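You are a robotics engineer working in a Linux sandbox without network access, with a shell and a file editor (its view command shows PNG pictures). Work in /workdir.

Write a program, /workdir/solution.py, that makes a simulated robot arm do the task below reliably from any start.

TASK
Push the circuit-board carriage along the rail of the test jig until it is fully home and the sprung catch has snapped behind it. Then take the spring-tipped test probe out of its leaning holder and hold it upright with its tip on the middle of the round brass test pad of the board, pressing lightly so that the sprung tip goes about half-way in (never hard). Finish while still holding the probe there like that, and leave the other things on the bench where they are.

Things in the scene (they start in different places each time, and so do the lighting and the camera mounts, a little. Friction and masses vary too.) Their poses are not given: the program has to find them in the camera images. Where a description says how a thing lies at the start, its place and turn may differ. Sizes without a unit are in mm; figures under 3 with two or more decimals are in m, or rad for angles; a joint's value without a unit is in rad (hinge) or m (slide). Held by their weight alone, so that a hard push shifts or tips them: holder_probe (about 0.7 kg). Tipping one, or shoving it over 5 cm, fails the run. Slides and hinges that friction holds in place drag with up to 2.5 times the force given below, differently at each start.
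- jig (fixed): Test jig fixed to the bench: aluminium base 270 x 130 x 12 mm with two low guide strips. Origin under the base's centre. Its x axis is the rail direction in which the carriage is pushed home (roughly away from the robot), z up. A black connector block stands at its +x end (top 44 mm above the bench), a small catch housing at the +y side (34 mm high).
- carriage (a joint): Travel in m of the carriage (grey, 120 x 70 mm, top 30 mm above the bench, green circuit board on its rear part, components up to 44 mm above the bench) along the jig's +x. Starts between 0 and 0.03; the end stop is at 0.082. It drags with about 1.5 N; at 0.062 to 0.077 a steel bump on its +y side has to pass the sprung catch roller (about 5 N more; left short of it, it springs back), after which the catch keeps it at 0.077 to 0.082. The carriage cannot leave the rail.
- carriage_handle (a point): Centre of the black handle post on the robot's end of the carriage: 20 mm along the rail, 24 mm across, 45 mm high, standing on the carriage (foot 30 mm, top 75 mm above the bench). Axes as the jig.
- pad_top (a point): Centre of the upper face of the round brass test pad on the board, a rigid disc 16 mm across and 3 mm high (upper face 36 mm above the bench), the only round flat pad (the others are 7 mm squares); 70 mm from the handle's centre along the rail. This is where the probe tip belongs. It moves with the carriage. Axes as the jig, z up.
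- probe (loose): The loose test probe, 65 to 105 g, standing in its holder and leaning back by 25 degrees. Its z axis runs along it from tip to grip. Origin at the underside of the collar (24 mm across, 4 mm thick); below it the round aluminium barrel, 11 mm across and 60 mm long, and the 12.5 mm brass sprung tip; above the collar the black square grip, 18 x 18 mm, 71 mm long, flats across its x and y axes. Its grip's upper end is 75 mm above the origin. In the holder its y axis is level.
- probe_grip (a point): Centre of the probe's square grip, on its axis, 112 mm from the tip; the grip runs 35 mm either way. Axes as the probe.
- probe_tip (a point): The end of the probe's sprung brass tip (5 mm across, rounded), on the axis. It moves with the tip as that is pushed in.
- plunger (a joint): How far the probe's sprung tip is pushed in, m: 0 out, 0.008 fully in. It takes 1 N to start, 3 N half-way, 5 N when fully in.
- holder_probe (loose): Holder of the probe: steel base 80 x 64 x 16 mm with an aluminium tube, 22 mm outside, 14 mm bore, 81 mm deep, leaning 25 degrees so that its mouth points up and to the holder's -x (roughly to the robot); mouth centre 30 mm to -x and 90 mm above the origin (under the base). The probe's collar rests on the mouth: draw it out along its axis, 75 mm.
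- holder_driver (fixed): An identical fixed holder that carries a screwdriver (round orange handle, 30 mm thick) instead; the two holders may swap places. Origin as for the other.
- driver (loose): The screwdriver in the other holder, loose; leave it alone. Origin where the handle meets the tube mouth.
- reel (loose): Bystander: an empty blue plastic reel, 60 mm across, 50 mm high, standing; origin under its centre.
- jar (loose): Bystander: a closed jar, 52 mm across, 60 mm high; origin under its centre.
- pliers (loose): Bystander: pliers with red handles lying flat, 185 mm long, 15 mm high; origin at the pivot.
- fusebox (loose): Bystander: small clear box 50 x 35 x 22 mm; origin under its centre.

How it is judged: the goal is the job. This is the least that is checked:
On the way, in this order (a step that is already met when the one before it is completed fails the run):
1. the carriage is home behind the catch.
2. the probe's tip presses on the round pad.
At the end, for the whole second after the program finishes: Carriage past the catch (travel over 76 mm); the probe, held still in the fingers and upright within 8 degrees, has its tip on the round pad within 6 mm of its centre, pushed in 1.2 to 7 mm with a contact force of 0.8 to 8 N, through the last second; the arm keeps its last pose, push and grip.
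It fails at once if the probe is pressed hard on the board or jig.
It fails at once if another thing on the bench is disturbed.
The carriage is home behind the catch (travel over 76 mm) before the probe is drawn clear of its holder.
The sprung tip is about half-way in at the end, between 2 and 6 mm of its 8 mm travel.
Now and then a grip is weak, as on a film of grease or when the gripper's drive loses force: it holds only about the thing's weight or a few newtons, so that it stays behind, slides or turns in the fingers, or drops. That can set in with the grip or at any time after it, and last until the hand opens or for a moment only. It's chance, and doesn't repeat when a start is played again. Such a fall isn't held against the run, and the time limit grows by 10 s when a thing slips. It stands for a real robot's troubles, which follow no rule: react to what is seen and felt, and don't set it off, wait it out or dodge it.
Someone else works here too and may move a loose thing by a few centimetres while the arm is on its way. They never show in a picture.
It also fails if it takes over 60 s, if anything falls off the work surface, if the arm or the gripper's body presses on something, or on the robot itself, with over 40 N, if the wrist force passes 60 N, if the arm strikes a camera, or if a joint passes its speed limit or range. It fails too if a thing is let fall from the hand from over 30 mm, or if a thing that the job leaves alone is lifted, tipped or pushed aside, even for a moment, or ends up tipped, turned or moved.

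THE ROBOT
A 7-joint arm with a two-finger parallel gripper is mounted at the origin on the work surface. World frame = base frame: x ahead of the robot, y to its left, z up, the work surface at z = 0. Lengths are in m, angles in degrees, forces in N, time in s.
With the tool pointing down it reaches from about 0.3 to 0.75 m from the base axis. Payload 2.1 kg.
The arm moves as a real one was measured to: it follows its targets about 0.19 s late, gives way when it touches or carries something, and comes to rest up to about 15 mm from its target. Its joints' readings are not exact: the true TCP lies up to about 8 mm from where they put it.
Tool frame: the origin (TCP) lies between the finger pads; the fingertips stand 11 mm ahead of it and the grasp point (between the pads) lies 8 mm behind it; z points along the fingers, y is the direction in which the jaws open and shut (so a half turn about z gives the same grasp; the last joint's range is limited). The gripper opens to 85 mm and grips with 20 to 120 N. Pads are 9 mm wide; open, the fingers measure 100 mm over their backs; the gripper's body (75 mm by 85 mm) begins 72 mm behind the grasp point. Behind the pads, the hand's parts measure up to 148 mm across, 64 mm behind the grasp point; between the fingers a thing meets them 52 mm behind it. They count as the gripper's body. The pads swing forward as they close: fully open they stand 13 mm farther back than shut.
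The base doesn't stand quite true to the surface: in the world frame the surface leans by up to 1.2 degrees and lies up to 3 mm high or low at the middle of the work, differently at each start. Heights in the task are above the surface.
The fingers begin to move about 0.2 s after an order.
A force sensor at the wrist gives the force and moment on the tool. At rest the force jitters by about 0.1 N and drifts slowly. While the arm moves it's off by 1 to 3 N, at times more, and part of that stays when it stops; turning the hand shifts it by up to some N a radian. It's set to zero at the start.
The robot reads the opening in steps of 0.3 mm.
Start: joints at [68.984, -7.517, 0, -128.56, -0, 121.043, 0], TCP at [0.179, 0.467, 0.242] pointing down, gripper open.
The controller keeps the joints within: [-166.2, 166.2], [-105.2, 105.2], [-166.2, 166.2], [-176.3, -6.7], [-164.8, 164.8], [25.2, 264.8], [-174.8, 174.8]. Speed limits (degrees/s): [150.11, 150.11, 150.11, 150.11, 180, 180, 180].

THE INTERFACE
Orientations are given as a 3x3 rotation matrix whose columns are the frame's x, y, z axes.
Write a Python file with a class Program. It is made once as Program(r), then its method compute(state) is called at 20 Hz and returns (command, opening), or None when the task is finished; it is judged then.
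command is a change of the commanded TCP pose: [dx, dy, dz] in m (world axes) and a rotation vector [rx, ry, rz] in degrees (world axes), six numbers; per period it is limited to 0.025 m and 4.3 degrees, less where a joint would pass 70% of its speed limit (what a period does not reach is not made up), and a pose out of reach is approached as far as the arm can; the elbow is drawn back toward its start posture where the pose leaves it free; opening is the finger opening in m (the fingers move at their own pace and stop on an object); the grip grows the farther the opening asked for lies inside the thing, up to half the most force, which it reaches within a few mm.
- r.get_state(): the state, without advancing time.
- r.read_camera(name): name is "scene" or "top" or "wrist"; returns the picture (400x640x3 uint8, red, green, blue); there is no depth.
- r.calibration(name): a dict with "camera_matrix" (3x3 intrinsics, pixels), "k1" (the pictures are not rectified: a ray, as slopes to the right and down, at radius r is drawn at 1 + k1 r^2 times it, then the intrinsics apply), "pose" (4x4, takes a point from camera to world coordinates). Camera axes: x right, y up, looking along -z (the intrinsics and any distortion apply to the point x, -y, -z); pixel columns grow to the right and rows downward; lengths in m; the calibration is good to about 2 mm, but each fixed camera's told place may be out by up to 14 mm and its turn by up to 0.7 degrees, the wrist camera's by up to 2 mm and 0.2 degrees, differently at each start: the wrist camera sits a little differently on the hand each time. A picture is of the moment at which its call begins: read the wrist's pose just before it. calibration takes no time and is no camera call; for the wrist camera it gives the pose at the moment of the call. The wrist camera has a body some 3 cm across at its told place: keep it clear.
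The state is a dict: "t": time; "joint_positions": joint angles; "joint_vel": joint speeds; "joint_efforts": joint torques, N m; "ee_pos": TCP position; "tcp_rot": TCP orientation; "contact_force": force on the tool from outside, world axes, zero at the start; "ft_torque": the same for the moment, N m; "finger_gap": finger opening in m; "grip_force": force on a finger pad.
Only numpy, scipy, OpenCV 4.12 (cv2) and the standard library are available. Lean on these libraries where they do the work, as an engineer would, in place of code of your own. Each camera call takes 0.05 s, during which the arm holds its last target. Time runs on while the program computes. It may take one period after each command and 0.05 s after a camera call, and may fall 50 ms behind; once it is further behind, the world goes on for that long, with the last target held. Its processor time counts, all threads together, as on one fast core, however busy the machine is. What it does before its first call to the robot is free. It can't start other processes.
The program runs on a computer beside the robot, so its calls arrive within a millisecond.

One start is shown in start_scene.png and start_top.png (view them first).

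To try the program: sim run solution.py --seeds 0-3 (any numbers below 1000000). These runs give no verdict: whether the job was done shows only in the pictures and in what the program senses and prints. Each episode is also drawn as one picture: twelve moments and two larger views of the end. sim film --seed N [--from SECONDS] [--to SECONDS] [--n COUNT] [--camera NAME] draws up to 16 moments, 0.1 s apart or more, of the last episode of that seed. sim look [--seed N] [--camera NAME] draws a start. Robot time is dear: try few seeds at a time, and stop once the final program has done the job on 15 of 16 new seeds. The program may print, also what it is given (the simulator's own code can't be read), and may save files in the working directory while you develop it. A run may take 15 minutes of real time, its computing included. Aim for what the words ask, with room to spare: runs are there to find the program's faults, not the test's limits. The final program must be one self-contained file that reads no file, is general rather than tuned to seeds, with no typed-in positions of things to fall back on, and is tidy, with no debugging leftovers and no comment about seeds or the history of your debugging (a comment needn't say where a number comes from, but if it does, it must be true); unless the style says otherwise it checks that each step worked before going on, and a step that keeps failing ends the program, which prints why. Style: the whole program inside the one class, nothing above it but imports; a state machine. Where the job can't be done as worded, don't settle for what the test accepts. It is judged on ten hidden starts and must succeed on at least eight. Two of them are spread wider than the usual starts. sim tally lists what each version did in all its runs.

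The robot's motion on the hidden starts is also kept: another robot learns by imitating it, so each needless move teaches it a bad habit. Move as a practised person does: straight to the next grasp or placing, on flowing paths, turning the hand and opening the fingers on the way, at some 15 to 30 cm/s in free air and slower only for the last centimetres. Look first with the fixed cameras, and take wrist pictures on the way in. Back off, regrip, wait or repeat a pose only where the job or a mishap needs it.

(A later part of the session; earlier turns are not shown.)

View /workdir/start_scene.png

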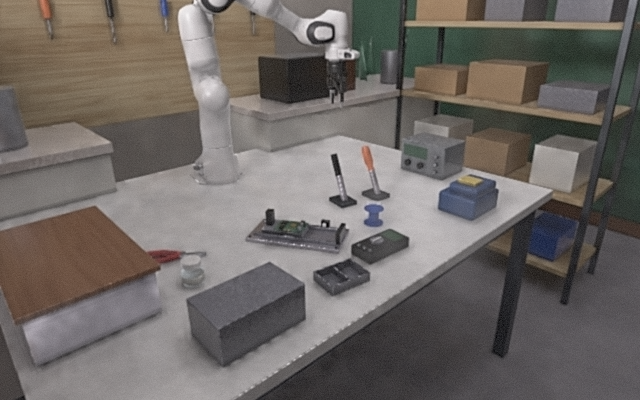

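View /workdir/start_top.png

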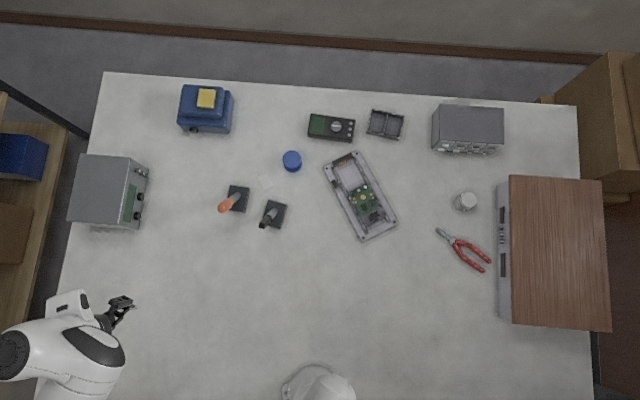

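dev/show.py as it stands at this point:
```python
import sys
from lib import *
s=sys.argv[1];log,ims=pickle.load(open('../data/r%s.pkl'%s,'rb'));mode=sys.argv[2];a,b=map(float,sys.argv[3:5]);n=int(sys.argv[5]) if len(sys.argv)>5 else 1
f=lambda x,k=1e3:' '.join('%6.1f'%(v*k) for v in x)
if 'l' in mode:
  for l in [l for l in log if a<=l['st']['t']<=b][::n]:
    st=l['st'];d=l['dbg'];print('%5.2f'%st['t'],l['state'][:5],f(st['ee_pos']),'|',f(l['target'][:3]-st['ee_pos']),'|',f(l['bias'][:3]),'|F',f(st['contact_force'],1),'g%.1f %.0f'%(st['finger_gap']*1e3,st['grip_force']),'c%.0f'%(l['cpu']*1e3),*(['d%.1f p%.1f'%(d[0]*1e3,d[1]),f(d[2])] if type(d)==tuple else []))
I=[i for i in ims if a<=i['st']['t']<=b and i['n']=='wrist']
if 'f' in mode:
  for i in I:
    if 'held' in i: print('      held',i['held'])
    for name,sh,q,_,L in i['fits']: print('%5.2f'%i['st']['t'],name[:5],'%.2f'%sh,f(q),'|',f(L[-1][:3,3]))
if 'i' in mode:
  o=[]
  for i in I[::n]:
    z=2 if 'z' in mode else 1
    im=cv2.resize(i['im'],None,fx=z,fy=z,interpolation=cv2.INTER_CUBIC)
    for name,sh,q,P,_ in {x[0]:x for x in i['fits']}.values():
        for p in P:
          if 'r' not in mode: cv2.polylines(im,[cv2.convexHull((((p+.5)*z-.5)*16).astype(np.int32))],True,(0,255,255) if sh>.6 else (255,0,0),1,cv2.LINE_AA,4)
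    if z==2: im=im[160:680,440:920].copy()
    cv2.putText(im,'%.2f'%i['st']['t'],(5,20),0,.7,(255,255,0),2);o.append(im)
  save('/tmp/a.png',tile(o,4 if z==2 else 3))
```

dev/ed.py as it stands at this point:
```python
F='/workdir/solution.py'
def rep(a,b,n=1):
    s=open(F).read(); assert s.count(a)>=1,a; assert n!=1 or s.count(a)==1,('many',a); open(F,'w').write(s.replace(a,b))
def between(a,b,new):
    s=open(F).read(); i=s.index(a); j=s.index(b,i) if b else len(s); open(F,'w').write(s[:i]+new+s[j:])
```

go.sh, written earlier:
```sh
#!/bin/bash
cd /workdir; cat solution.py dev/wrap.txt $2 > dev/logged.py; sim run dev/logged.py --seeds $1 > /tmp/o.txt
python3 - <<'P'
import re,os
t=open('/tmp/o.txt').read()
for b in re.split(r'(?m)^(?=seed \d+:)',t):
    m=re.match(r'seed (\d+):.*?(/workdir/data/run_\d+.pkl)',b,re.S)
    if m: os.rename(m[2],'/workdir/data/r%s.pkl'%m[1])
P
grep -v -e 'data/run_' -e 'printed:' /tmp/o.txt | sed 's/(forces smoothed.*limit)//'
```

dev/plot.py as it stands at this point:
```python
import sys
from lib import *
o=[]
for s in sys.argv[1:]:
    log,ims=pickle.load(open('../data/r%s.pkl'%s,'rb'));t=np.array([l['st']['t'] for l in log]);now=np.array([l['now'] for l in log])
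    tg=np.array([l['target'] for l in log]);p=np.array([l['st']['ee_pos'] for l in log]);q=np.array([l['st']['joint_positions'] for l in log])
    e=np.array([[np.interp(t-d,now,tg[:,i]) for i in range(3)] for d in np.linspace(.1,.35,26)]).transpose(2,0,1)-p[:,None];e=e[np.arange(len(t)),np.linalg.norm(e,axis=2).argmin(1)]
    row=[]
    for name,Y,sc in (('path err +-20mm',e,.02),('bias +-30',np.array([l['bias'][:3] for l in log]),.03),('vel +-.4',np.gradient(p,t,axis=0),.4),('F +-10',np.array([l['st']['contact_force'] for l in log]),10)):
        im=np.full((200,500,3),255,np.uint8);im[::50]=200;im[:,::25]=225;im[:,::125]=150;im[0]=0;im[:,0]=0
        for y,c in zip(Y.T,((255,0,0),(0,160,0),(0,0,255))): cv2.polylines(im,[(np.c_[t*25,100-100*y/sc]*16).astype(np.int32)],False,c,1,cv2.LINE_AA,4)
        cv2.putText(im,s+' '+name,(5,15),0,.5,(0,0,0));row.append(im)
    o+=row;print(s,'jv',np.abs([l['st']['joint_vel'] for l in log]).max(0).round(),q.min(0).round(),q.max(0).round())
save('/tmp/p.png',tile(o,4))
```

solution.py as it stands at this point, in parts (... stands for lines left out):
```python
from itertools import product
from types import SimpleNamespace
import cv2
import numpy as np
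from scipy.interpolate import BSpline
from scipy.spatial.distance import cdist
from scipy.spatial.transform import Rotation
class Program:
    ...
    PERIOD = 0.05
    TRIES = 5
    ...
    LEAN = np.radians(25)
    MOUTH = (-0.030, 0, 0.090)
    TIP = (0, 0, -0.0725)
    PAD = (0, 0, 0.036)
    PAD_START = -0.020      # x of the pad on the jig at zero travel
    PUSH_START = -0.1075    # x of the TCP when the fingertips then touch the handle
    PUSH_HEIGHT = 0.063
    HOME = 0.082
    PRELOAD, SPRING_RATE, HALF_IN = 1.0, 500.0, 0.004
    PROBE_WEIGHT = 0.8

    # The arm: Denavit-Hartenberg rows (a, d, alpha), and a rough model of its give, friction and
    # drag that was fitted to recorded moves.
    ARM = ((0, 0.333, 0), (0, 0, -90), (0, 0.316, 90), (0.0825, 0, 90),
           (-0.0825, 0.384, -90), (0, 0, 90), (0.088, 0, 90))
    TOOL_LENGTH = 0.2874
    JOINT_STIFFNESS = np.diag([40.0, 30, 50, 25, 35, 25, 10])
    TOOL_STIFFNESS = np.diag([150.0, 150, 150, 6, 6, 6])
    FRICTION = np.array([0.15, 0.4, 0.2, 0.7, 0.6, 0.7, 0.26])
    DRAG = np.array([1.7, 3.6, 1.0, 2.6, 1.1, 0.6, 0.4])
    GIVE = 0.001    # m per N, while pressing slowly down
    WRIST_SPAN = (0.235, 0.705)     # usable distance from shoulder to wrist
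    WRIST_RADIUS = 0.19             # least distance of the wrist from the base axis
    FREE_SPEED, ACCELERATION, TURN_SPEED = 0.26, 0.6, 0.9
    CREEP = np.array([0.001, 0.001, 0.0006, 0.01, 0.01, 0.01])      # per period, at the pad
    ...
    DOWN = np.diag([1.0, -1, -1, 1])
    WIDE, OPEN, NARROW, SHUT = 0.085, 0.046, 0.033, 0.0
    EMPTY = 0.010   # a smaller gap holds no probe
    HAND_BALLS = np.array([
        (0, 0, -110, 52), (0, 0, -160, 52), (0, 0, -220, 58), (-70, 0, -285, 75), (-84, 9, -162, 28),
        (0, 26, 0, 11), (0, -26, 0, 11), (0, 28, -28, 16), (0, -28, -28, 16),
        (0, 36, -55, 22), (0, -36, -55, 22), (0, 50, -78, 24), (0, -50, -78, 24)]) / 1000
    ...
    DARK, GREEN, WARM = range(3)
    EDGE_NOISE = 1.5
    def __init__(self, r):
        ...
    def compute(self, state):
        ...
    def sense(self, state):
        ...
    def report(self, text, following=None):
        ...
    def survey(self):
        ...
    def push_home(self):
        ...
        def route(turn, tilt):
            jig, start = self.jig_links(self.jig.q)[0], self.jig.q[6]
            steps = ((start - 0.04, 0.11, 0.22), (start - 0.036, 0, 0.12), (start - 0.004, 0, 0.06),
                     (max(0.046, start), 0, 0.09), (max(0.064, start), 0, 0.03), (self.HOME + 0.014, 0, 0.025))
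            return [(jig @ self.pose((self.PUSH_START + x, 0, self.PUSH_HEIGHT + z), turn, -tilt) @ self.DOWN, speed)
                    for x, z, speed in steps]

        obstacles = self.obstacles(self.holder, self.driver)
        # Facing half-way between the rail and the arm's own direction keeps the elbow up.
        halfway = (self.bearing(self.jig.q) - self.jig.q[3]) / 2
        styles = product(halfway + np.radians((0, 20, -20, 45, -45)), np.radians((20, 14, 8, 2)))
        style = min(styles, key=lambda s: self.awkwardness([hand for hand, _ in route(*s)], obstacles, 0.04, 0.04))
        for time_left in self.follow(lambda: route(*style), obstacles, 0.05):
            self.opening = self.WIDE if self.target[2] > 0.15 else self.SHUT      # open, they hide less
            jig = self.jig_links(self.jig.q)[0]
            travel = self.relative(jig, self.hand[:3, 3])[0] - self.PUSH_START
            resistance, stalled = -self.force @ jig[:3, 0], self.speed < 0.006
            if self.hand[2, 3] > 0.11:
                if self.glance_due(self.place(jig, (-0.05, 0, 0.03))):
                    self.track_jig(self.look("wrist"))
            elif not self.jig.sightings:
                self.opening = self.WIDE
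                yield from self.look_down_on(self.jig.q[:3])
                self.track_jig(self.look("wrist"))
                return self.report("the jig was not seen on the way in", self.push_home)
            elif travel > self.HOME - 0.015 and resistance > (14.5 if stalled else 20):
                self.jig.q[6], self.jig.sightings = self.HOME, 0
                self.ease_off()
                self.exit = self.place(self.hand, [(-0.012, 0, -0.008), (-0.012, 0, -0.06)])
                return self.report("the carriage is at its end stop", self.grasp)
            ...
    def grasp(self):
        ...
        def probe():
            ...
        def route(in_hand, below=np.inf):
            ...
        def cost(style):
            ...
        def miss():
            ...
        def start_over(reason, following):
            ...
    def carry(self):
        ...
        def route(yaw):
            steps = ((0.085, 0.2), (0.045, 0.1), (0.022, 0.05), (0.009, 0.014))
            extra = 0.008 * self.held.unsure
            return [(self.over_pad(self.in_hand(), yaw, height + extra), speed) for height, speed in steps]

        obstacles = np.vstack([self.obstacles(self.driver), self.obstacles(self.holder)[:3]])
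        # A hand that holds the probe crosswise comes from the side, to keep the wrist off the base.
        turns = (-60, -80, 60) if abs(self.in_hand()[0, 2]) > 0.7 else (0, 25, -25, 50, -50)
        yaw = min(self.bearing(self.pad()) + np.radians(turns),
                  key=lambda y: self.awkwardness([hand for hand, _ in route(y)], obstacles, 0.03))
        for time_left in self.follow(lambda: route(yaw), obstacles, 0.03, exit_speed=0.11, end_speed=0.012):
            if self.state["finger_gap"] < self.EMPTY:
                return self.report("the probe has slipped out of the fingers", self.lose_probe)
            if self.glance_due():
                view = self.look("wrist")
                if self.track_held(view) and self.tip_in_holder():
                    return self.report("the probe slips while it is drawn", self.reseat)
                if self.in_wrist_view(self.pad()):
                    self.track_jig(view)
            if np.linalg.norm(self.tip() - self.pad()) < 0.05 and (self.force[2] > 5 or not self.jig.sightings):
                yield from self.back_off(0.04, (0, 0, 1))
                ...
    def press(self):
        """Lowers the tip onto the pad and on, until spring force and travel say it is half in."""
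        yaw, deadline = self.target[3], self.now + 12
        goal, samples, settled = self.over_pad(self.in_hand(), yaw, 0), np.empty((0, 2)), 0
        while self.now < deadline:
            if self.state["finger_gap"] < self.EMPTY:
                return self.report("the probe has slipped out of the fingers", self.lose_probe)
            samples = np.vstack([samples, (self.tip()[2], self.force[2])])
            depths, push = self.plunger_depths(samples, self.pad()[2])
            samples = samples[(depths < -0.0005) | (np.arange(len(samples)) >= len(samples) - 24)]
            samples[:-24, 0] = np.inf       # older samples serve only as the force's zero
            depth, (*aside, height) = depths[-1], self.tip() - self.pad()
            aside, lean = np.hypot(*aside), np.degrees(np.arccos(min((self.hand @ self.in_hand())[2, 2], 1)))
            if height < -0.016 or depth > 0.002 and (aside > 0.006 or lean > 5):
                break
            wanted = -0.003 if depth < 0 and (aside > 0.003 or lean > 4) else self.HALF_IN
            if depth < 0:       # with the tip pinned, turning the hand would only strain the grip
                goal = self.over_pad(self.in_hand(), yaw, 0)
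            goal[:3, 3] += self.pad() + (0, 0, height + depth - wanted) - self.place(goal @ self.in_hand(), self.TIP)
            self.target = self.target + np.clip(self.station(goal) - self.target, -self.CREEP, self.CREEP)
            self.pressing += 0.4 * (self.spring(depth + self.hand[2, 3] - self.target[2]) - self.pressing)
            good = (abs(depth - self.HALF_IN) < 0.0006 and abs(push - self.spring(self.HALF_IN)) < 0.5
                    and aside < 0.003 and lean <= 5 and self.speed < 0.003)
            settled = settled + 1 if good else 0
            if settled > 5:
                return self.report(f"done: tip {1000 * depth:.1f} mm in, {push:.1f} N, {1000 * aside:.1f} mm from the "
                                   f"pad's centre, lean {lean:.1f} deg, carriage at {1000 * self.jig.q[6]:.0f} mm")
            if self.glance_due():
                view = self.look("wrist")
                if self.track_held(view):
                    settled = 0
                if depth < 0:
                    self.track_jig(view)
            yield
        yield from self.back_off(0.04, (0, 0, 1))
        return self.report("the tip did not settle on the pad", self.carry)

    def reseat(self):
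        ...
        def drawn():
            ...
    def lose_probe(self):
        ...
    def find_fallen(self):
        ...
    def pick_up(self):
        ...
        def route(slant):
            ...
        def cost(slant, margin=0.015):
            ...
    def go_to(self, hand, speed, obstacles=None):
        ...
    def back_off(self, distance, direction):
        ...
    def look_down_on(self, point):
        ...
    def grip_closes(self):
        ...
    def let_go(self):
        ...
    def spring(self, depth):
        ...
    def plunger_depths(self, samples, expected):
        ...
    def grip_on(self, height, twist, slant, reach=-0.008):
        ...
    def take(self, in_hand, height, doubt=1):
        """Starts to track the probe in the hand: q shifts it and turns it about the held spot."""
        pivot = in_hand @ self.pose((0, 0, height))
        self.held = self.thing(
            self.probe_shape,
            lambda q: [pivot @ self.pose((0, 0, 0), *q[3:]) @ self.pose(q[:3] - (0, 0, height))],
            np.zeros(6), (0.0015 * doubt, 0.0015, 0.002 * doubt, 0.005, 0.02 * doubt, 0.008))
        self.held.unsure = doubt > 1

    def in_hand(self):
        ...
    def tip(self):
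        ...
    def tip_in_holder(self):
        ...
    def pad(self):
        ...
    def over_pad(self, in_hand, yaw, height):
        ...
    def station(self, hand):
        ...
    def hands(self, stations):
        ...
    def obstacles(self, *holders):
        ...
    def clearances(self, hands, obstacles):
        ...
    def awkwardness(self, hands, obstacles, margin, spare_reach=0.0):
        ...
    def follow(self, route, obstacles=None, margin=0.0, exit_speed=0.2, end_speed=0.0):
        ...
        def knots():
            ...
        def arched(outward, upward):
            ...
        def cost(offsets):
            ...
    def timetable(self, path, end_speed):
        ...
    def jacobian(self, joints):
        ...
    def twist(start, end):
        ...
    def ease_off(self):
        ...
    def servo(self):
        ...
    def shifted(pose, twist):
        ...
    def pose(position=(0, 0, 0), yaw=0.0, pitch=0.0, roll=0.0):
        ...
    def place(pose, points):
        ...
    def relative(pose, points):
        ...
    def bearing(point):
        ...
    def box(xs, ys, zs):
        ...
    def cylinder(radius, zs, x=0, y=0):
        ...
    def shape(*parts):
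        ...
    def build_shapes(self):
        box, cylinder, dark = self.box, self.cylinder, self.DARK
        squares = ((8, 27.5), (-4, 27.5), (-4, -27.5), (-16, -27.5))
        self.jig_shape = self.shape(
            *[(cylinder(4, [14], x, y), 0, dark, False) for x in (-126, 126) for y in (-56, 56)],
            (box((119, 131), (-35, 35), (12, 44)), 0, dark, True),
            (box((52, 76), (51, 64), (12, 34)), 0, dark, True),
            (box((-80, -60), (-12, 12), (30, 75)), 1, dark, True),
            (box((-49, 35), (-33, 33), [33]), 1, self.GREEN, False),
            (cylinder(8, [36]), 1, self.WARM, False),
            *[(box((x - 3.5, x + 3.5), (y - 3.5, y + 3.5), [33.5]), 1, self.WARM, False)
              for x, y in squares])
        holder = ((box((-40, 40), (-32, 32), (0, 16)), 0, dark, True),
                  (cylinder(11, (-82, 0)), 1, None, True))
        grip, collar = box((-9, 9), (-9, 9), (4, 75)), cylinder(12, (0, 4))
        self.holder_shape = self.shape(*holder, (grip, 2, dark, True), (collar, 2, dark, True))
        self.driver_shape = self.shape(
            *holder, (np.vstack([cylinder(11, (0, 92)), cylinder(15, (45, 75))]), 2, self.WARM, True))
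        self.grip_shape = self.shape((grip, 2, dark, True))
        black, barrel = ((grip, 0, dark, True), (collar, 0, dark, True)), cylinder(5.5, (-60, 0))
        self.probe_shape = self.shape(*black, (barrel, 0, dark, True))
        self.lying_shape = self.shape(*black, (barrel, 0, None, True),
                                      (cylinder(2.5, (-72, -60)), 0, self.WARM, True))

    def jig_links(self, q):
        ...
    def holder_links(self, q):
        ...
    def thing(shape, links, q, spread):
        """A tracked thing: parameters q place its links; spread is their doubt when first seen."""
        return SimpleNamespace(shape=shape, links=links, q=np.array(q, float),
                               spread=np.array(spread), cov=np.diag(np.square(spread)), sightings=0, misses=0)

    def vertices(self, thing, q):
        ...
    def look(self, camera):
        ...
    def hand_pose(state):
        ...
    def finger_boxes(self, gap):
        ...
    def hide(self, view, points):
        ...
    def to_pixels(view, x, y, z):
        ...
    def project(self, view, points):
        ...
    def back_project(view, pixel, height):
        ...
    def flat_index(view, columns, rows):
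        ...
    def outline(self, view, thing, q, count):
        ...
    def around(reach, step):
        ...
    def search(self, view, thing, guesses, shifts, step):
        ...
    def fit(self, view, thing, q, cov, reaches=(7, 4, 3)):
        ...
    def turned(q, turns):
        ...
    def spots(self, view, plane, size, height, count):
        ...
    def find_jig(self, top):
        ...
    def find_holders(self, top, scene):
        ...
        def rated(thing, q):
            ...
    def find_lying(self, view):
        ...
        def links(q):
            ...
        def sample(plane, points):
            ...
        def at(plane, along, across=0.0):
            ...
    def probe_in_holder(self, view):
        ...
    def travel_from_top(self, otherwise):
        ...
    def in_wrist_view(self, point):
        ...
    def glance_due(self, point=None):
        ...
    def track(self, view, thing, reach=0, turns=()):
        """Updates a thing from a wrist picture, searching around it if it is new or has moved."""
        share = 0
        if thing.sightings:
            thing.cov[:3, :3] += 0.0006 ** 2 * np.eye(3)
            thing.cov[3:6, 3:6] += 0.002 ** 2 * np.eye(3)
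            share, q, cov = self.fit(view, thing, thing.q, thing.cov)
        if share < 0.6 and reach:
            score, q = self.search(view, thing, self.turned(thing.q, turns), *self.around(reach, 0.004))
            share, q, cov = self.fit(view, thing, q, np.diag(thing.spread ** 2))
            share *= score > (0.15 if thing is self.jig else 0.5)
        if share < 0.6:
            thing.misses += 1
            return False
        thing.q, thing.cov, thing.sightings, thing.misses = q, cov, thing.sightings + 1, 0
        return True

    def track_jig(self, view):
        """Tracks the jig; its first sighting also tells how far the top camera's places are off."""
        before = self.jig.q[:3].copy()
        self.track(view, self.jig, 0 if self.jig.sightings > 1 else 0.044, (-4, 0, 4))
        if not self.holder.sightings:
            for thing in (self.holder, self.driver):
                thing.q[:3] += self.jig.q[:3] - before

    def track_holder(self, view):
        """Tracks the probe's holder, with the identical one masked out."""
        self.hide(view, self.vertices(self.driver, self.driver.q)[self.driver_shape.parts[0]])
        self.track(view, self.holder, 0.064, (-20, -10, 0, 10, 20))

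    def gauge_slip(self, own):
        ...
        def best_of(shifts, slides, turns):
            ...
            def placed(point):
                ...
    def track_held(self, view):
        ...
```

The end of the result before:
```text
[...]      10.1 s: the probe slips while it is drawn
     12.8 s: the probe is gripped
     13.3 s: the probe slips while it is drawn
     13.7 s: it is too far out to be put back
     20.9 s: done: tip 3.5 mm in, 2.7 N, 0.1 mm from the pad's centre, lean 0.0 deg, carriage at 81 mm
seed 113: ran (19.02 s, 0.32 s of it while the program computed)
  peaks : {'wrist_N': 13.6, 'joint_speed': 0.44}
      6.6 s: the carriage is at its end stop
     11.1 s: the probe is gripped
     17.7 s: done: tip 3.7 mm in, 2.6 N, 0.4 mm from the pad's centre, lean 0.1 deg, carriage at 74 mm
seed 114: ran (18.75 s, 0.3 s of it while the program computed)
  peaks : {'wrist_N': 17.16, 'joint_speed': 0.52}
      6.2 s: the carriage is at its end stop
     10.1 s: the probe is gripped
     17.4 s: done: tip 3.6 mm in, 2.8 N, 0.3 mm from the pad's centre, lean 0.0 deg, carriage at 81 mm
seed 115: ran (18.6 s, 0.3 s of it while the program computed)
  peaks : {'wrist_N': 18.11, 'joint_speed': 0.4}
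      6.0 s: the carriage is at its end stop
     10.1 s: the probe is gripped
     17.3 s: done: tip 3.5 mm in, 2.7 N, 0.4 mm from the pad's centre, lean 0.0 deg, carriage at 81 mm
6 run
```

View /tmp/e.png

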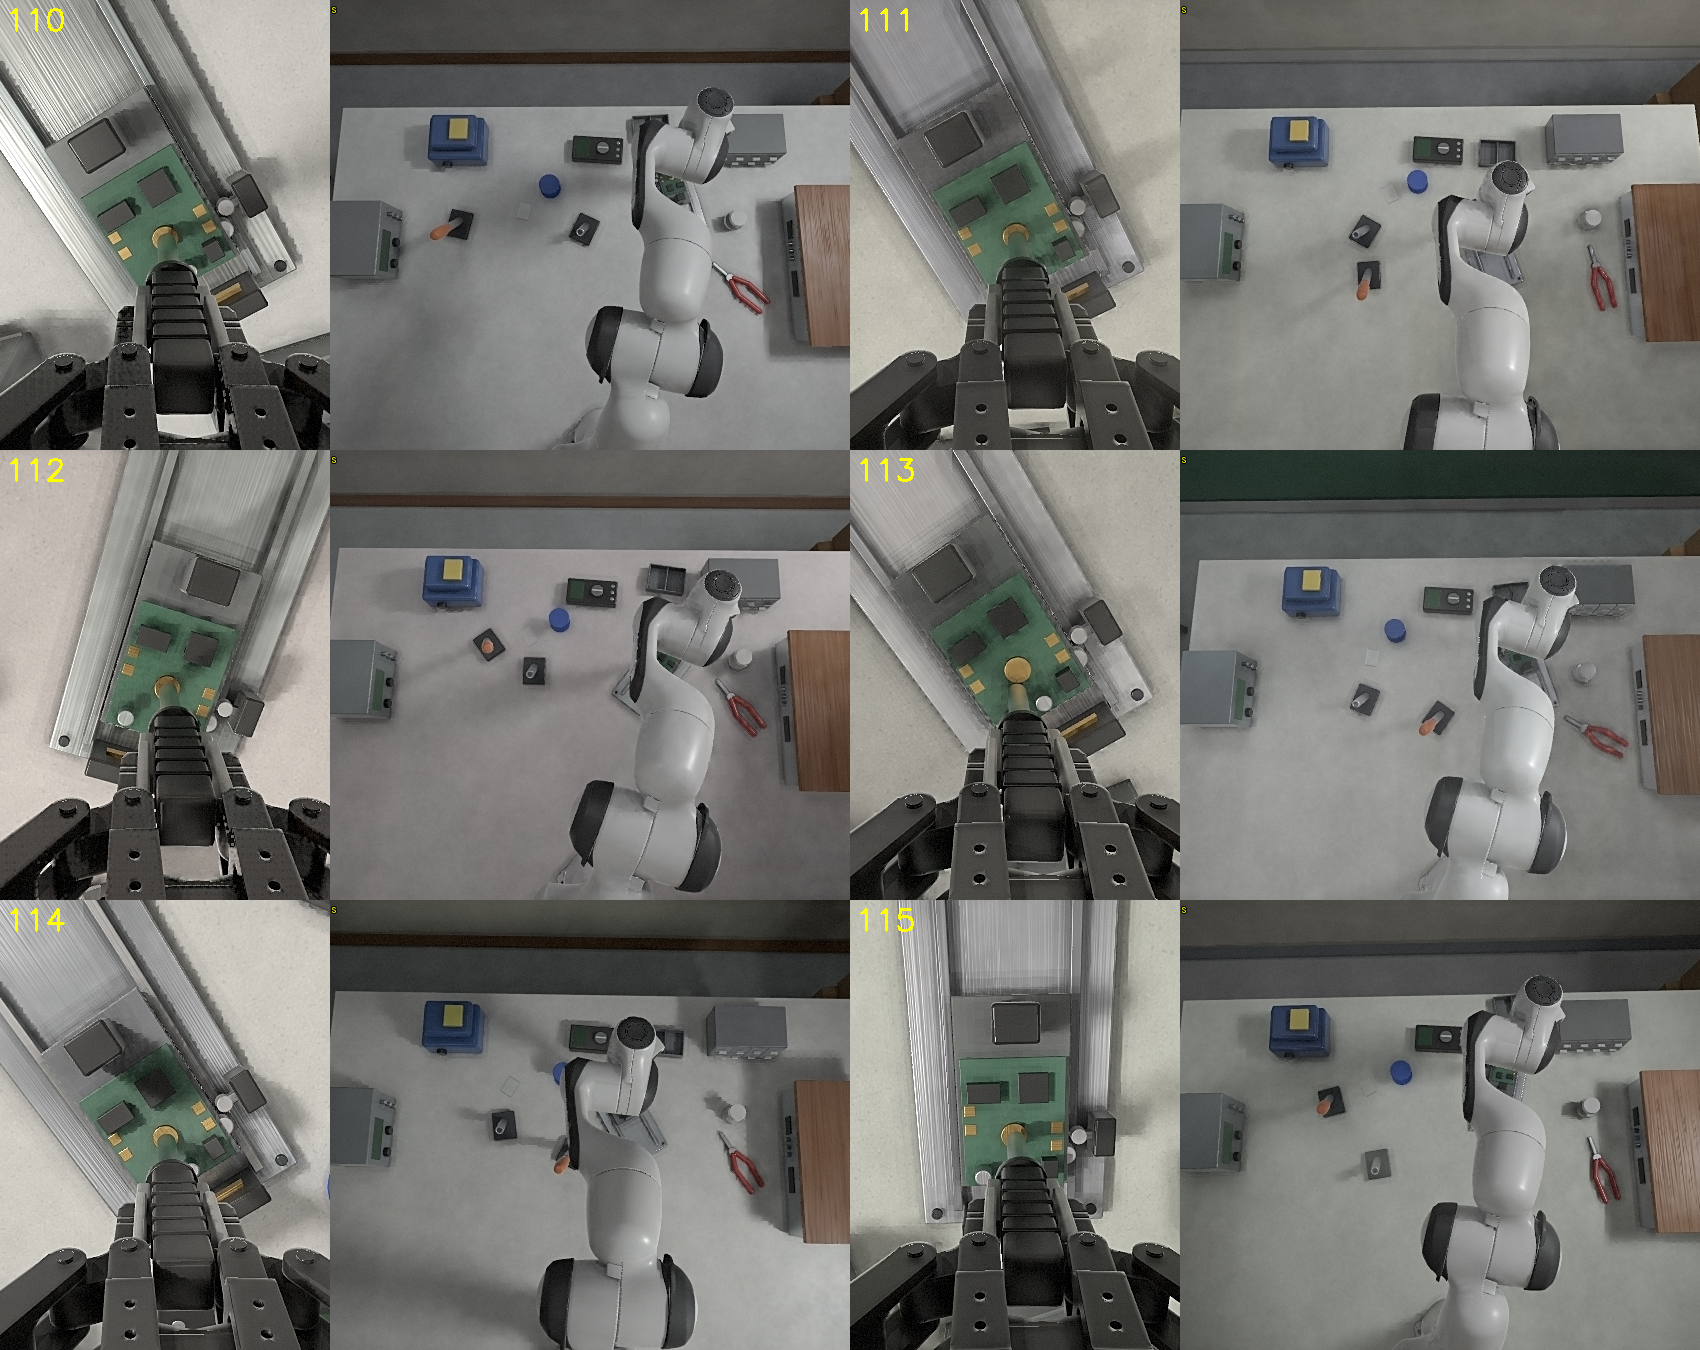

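```bash
cd /workdir && cp solution.py dev/v23.py; sim film --seed 113 --from 14.5 --to 19 --n 12 --camera wrist; sim film --seed 112 --from 9.6 --to 14.1 --n 16 --camera wrist
```

```text
picture: /workdir/pics/part_3_113.png
picture: /workdir/pics/part_4_112.png
```

View /workdir/pics/part_3_113.png

View /workdir/pics/part_4_112.png

```bash
cd /workdir && dev/go.sh 112-113; cd dev; python3 show.py 113 f 0 20 | grep -v -e held -e holde -e driv
```

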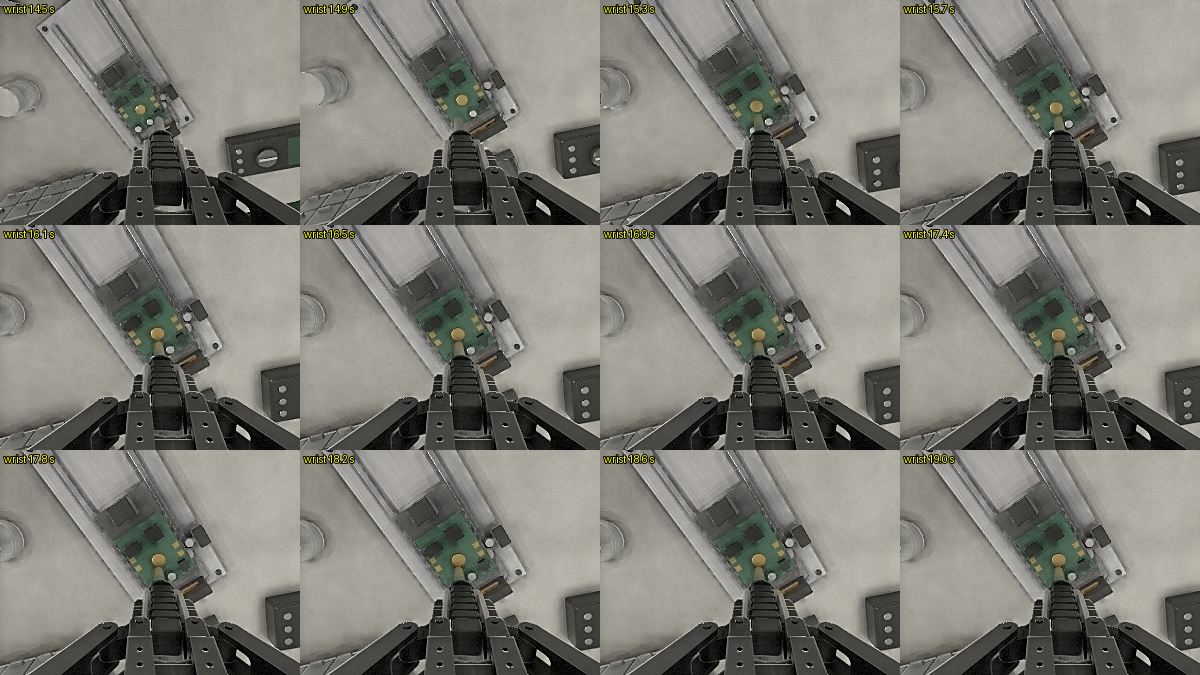

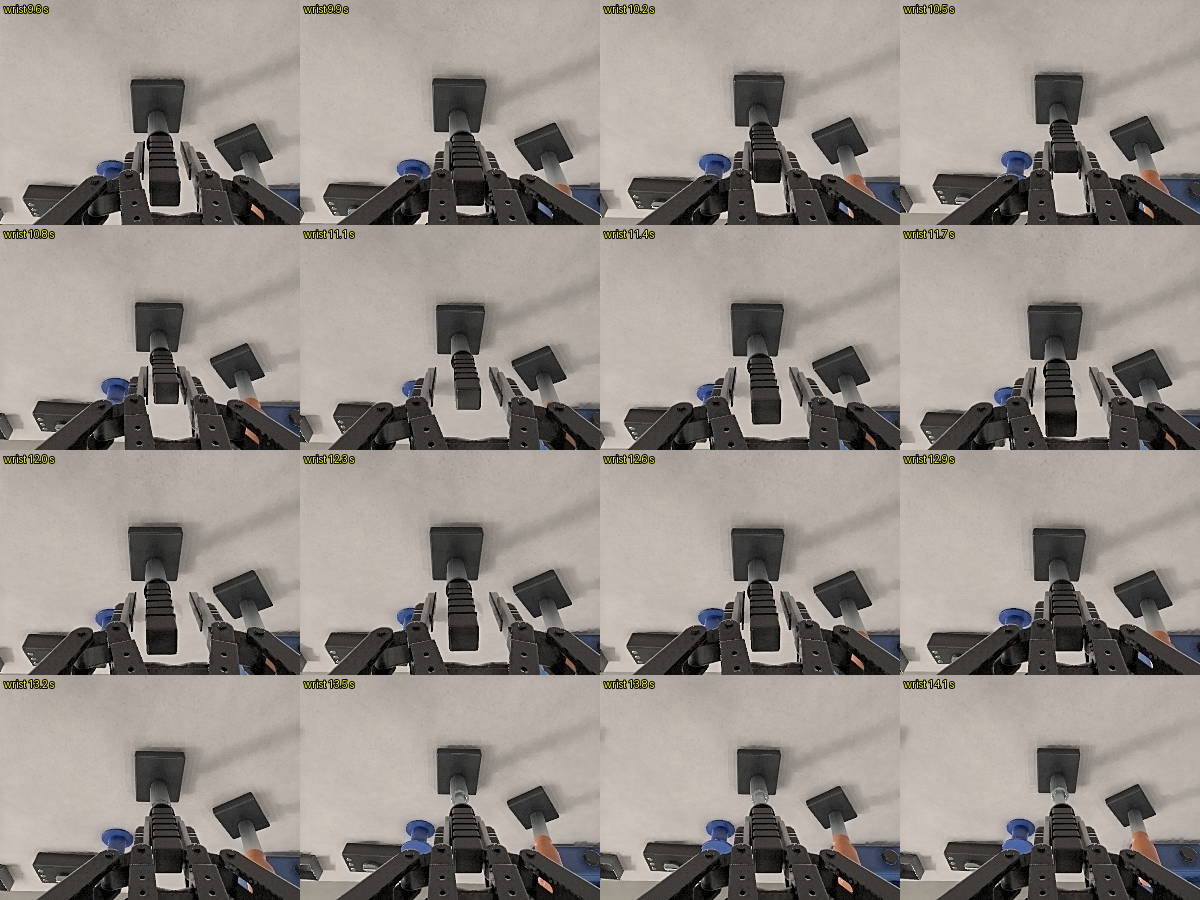

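```text
seed 112: ran (18.05 s, 0.3 s of it while the program computed)
  peaks : {'wrist_N': 21.79, 'joint_speed': 0.4}
      5.9 s: the carriage is at its end stop
      take [ 0.  0. 23.] [ 0.  0. -1.] [0.031 0.    0.   ] 0 J [   8.    7.    7. -143.  -47.  170.   58.]
      9.8 s: the probe is gripped
     16.8 s: done: tip 3.7 mm in, 2.8 N, 0.3 mm from the pad's centre, lean 0.0 deg, carriage at 81 mm | vision 6.1 [  1.8   2.7   1.5  -0.4 -16.6  -4.3]
seed 113: ran (19.84 s, 0.34 s of it while the program computed)
  peaks : {'wrist_N': 19.39, 'joint_speed': 0.45}
      6.7 s: the carriage is at its end stop
      take [ 0.  0. 23.] [ 0.  0. -1.] [0.031 0.    0.   ] 0 J [   6.    6.   27. -139.  -50.  151.   95.]
     11.2 s: the probe is gripped
    11.79 slip [  1.    1.3   0.   -0.3 -17.5   1.4] 62.215529680252075
     11.8 s: the probe slips while it is drawn
     12.1 s: it is too far out to be put back
     18.5 s: done: tip 3.7 mm in, 2.9 N, 0.2 mm from the pad's centre, lean 0.1 deg, carriage at 72 mm | vision 1.0 [  1.2   1.5  -0.9  -0.7 -13.3   2.2]
seed 112 drawn, picture: /workdir/pics/film_77_112.png
seed 113 drawn, picture: /workdir/pics/film_77_113.png
2 run
 2.94 jig_s 0.69  599.5 -209.8    1.2  301.7   -4.5    1.0   12.6 |  592.5 -212.0    1.2
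 3.19 jig_s 0.72  599.2 -209.5    0.7  303.9   -6.3   -0.4   12.7 |  592.2 -211.7    0.7
 3.44 jig_s 0.80  598.6 -209.0    1.1  302.4  -10.6   -0.3   12.4 |  591.4 -211.2    1.0
 3.69 jig_s 0.83  597.3 -207.6    0.8  303.0  -10.1    1.4   12.2 |  589.9 -209.9    0.7
 3.94 jig_s 0.82  596.4 -206.3    0.8  303.2   -9.7    1.7   12.2 |  589.0 -208.6    0.7
 4.19 jig_s 0.82  596.4 -205.8    0.6  303.3   -9.1    0.0   12.2 |  589.0 -208.2    0.6
 4.44 jig_s 0.78  596.5 -205.7    0.9  303.2   -9.4   -2.8   12.2 |  589.1 -208.0    0.8
11.24 probe 0.58    1.5    1.3    1.4   -0.3   -4.9    1.4 |    1.7   -1.4   21.5
11.24 probe 0.58    1.6    1.4    1.5   -0.7   -6.8    1.9 |    1.8   -1.5   21.5
11.49 probe 0.58    1.2    1.5    0.5   -0.6  -16.4    2.0 |    1.7   -1.6   22.4
11.74 probe 0.65    1.0    1.5   -0.3   -0.7  -25.5    3.6 |    1.8   -1.6   23.3
12.09 probe 0.74    1.0    1.5   -0.7   -0.4  -10.7    5.6 |    1.3   -1.7   23.7
12.34 probe 0.70    0.9    1.5   -0.6   -0.3  -10.9    7.5 |    1.3   -1.7   23.6
12.59 probe 0.72    1.0    1.5   -0.6   -0.4  -12.5    3.9 |    1.3   -1.6   23.6
12.84 probe 1.00    0.9    1.5   -0.5   -0.4  -15.3    2.0 |    1.4   -1.5   23.4
13.09 probe 1.00    1.0    1.5   -0.6   -0.4  -14.2    2.3 |    1.4   -1.5   23.6
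13.09 jig_s 0.66  620.2 -219.0   -2.7  418.8  -17.4    1.7   72.3 |  667.9 -197.8   -1.8
13.34 probe 1.00    1.1    1.5   -0.7   -0.7  -13.8    2.2 |    1.5   -1.6   23.7
13.34 jig_s 0.76  619.5 -218.3   -3.2  419.0  -24.7    1.3   72.2 |  667.2 -197.0   -1.9
13.59 probe 1.00    1.2    1.5   -0.9   -0.7  -13.3    2.2 |    1.6   -1.6   23.9
13.59 jig_s 0.70  618.3 -218.5   -4.5  416.3  -29.6    2.2   72.4 |  666.2 -197.3   -2.9
13.84 jig_s 0.59  615.7 -218.2   -5.2  412.6  -32.5    2.5   73.0 |  664.3 -196.9   -3.4
14.09 jig_s 0.51  612.5 -216.4   -4.0  405.8  -33.3    4.9   73.4 |  661.5 -195.3   -2.3
14.34 jig_s 0.42  612.1 -216.6   -2.6  424.5  -37.6    5.5   72.8 |  660.2 -194.9   -0.6
14.59 jig_s 0.41  611.2 -217.0   -3.5  414.1  -33.5    3.9   72.8 |  659.5 -195.8   -1.7
14.84 jig_s 0.23  613.7 -214.0   -2.1  424.4  -33.8    7.9   72.7 |  661.7 -192.3   -0.3
15.09 jig_s 0.07  617.4 -220.5   -5.5  426.4  -31.5    4.8   72.3 |  665.0 -198.8   -3.9
15.34 jig_s 0.09  616.9 -220.6   -5.6  428.2  -32.3    4.6   72.2 |  664.4 -199.0   -3.9
15.59 jig_s 0.11  619.1 -219.5   -4.9  421.3  -30.8    4.1   72.2 |  666.8 -198.1   -3.3
15.84 jig_s 0.12  619.3 -219.4   -4.6  423.7  -32.3    4.6   72.1 |  666.8 -198.0   -2.9
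16.09 jig_s 0.11  616.6 -221.4   -7.4  423.4  -26.7    1.0   72.3 |  664.3 -199.9   -6.0
16.34 jig_s 0.11  619.1 -219.1   -4.4  422.8  -31.4    4.8   72.2 |  666.7 -197.7   -2.8
16.59 jig_s 0.09  617.2 -220.2   -5.6  425.5  -30.6    3.6   72.3 |  664.8 -198.6   -4.0
16.84 jig_s 0.12  615.9 -221.1   -6.9  426.6  -28.8    4.1   72.2 |  663.5 -199.5   -5.4
17.09 jig_s 0.14  616.5 -221.4   -7.8  424.0  -26.1    1.5   72.3 |  664.1 -199.9   -6.4
17.34 jig_s 0.15  616.6 -221.4   -8.5  426.1  -24.9    1.4   72.3 |  664.2 -199.8   -7.2
```

```bash
cd /workdir/dev && diff -q ../solution.py v23.py; python3 - <<'E'
from ed import *
rep('''                self.jig.q[6], self.jig.sightings = self.HOME, 0
''','''                self.jig.q[6], self.jig.sightings = self.HOME, 0
                self.jig.anchor = self.jig.q.copy()
                self.jig.spread = np.array((0.006, 0.006, 0.004, 0.01, 0.008, 0.008, 0.003))
''')
rep('''        """A tracked thing: parameters q place its links; spread is their doubt when first seen."""
        return SimpleNamespace(shape=shape, links=links, q=np.array(q, float),
''','''        """A tracked thing: parameters q place its links; spread is their doubt when first seen.

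        A fixed thing gets an anchor, a q confirmed by touch, around which it is searched for."""
        return SimpleNamespace(shape=shape, links=links, q=np.array(q, float), anchor=None,
''')
rep('''            score, q = self.search(view, thing, self.turned(thing.q, turns), *self.around(reach, 0.004))
''','''            guesses = self.turned(thing.q, turns) if thing.anchor is None else [thing.anchor]
            score, q = self.search(view, thing, guesses, *self.around(reach, min(reach / 8, 0.004)))
''')
rep('''        self.track(view, self.jig, 0 if self.jig.sightings > 1 else 0.044, (-4, 0, 4))
''','''        if self.jig.anchor is None:
            self.track(view, self.jig, 0 if self.jig.sightings > 1 and not self.jig.misses else 0.044, (-4, 0, 4))
        else:
            self.track(view, self.jig, 0.016)
''')
rep('''                if self.track_held(view) and self.tip_in_holder():''','''                if self.track_held(view) and abs(self.held.q[2]) > 0.004 and self.tip_in_holder():''')
rep('''            if np.linalg.norm(self.tip() - self.pad()) < 0.05 and (self.force[2] > 5 or not self.jig.sightings):
''','''            if np.linalg.norm(self.tip() - self.pad()) < 0.05 and (self.force[2] > 5 or not self.jig_in_sight()):
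''')
rep('''            if height < -0.016 or depth > 0.002 and (aside > 0.006 or lean > 5):''','''            if not self.jig_in_sight() or height < -0.016 or depth > 0.002 and (aside > 0.006 or lean > 5):''')
rep('''            if settled > 5:
''','''            if settled > 5 and self.jig.q[6] < self.LATCHED:
                return self.report("giving up: the carriage is no longer behind the catch")
            if settled > 5:
''')
rep("    HOME = 0.082\n","    LATCHED, HOME = 0.076, 0.082\n")
rep('''    def track_holder(self, view):''','''    def jig_in_sight(self):
        """Whether one of the last three wrist pictures has borne out the jig's pose."""
        return self.jig.sightings > 0 and self.jig.misses < 3

    def track_holder(self, view):''')
E
cat > jr.py <<'E'
import sys,pickle,time,numpy as np;sys.path.insert(0,'..')
from solution import Program
np.set_printoptions(suppress=True,linewidth=220)
class R:
    def get_state(s): return s.i['st']
    def calibration(s,n): return s.i['c']
    def read_camera(s,n): return s.i['im']
for seed in sys.argv[1:]:
    log,ims=pickle.load(open('../data/r%s.pkl'%seed,'rb'));r=R();r.i=ims[0];p=Program(r)
    top=p.look('top');r.i=ims[1];sc=p.look('scene');p.jig=p.find_jig(top);p.holder,p.driver=p.find_holders(top,sc)
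    sh=[];fit=p.fit
    def f(v,t,*a,**k):
        o=fit(v,t,*a,**k)
        if t is p.jig: sh.append(int(o[0]*100))
        return o
    p.fit=f;T=[l['now'] for l in log];out=[];cpu=0;dev=0
    for i in ims[2:]:
        old=[x for x in i['fits'] if x[0]=='jig_shape']
        if i['n']!='wrist' or not old: continue
        st=log[min(np.searchsorted(T,i['st']['t']),len(T)-1)]['state'];r.i=i;v=p.look('wrist')
        if st!='push_home':
            if p.jig.anchor is None:
                p.jig.q[6],p.jig.sightings=.082,0;p.jig.anchor=p.jig.q.copy();p.jig.spread=np.array((0.006, 0.006, 0.004, 0.01, 0.008, 0.008, 0.003));out.append('|')
            pf=[x for j in ims if j['st']['t']<=i['st']['t'] for x in j['fits'] if x[0]=='probe_shape'][-1]
            import cv2
            for P in pf[3]: cv2.fillConvexPoly(v.hidden,cv2.convexHull(P.astype(np.int32)),1)
        sh.clear();t=time.process_time();p.track_jig(v);cpu=max(cpu,time.process_time()-t);out.append('/'.join(map(str,sh)))
        if p.jig.anchor is not None: dev=max(dev,abs(p.jig.q[3]-p.jig.anchor[3]))
        last=old[-1]
    print(seed,' '.join(out),'  dpad',((p.pad()-p.place(last[4][1],p.PAD))*1e3).round(1),'trav %.1f yawdev %.3f cpu %.0f'%(p.jig.q[6]*1e3,dev,cpu*1e3))
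E
OMP_NUM_THREADS=1 python3 jr.py 113 112 3 4 5 10 11 12 13 14 17 18 19 20 21 22 23 24
```

```text
113 69 72 80 82 81 82 78 | 66 63 65 72 69 74 73 74 71 71 73 76 74 75 75 76 74 73   dpad [-10.9   7.1  12. ] trav 80.4 yawdev 0.012 cpu 10
112 65 56/64 64 70 70 | 64 64 66 76 71 81 85 86 85 86 88 86 86   dpad [ 0.  0. -0.] trav 81.3 yawdev 0.009 cpu 14
3 73 77 93 80 | 79 82 81 81 82 82 85 85 85 85 84 84   dpad [-0. -0. -0.] trav 81.3 yawdev 0.007 cpu 9
4 76 83 84 79 81 | 78 81 79 74 74 82 84 91 88 91 91 92 92 92   dpad [-0.  -0.   0.1] trav 80.9 yawdev 0.007 cpu 9
5 77 0/0 0/0 72 | 0 0 0 0 65 71 71 79 83 84 89 89 89 88 83 88 87 88   dpad [-0.  -0.   0.1] trav 81.1 yawdev 0.002 cpu 9
10 74 0/0 0/0 84 83 84 85 85 80 79 70 | 74 88 87 89 79 70 67 76 81 80 74 79 84 84 86 86 84 85   dpad [-0. -0. -0.] trav 81.7 yawdev 0.007 cpu 8
11 61 68 | 71 71 64 70 70 73 78 82 81 82 82 80 81   dpad [-0.   0.   0.1] trav 81.2 yawdev 0.008 cpu 10
12 67 70 71 79 65 | 69 72 78 79 84 86 88 87 85 87 84 85   dpad [ 0.  0. -0.] trav 81.0 yawdev 0.007 cpu 10
13 79 81 | 79 85 78 83 85 85 85 85 86 85 85 85   dpad [-0. -0.  0.] trav 81.4 yawdev 0.006 cpu 10
14 74 64 86 71 65 | 74 75 75 80 86 83 83 83 84 84 86 84 84   dpad [-0.  0.  0.] trav 81.1 yawdev 0.008 cpu 10
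17 73 69 0 70 75 | 63 67 67 76 74 75 78 82 82 80 83 84 84 84   dpad [ 0.  0. -0.] trav 81.2 yawdev 0.005 cpu 9
18 69 74 70 74 81 81 | 65 70 67 62 69 74 76 79 86 90 86 84 88 88 86 89   dpad [-0.  -0.   0.1] trav 81.2 yawdev 0.006 cpu 9
19 70 64 56 68 72 81 | 0 0 84 91 84 71 65 64 70 82 75 84 85 85 84 85 84 87 84 88   dpad [-0.  0.  0.] trav 81.7 yawdev 0.008 cpu 8
20 80 75 76 79 78 73 | 79 68 62 71 76 79 80 83 79 78 80 77 82 82   dpad [0. 0. 0.] trav 81.3 yawdev 0.006 cpu 10
21 73 81 83 80 78 86 | 71 74 77 83 75 84 77 79 79 78 78 82 79 82 82 84 82 81 84   dpad [0. 0. 0.] trav 81.0 yawdev 0.009 cpu 9
22 74 75 68 74 77 | 65 68 62 64 71 76 76 73 75 73 73 72 74 73 75 76 74   dpad [ 0.1 -0.  -0.1] trav 80.7 yawdev 0.005 cpu 8
23 82 84 81 84 82 79 | 74 73 83 83 89 89 87 88 88 87 88 90   dpad [ 0.  -0.  -0.1] trav 80.8 yawdev 0.006 cpu 9
24 | 21 18 26 29 24 26 27 0 0 73 73 57/58 42/43   dpad [-2.7 11.5 -3.5] trav 82.6 yawdev 0.004 cpu 10
```

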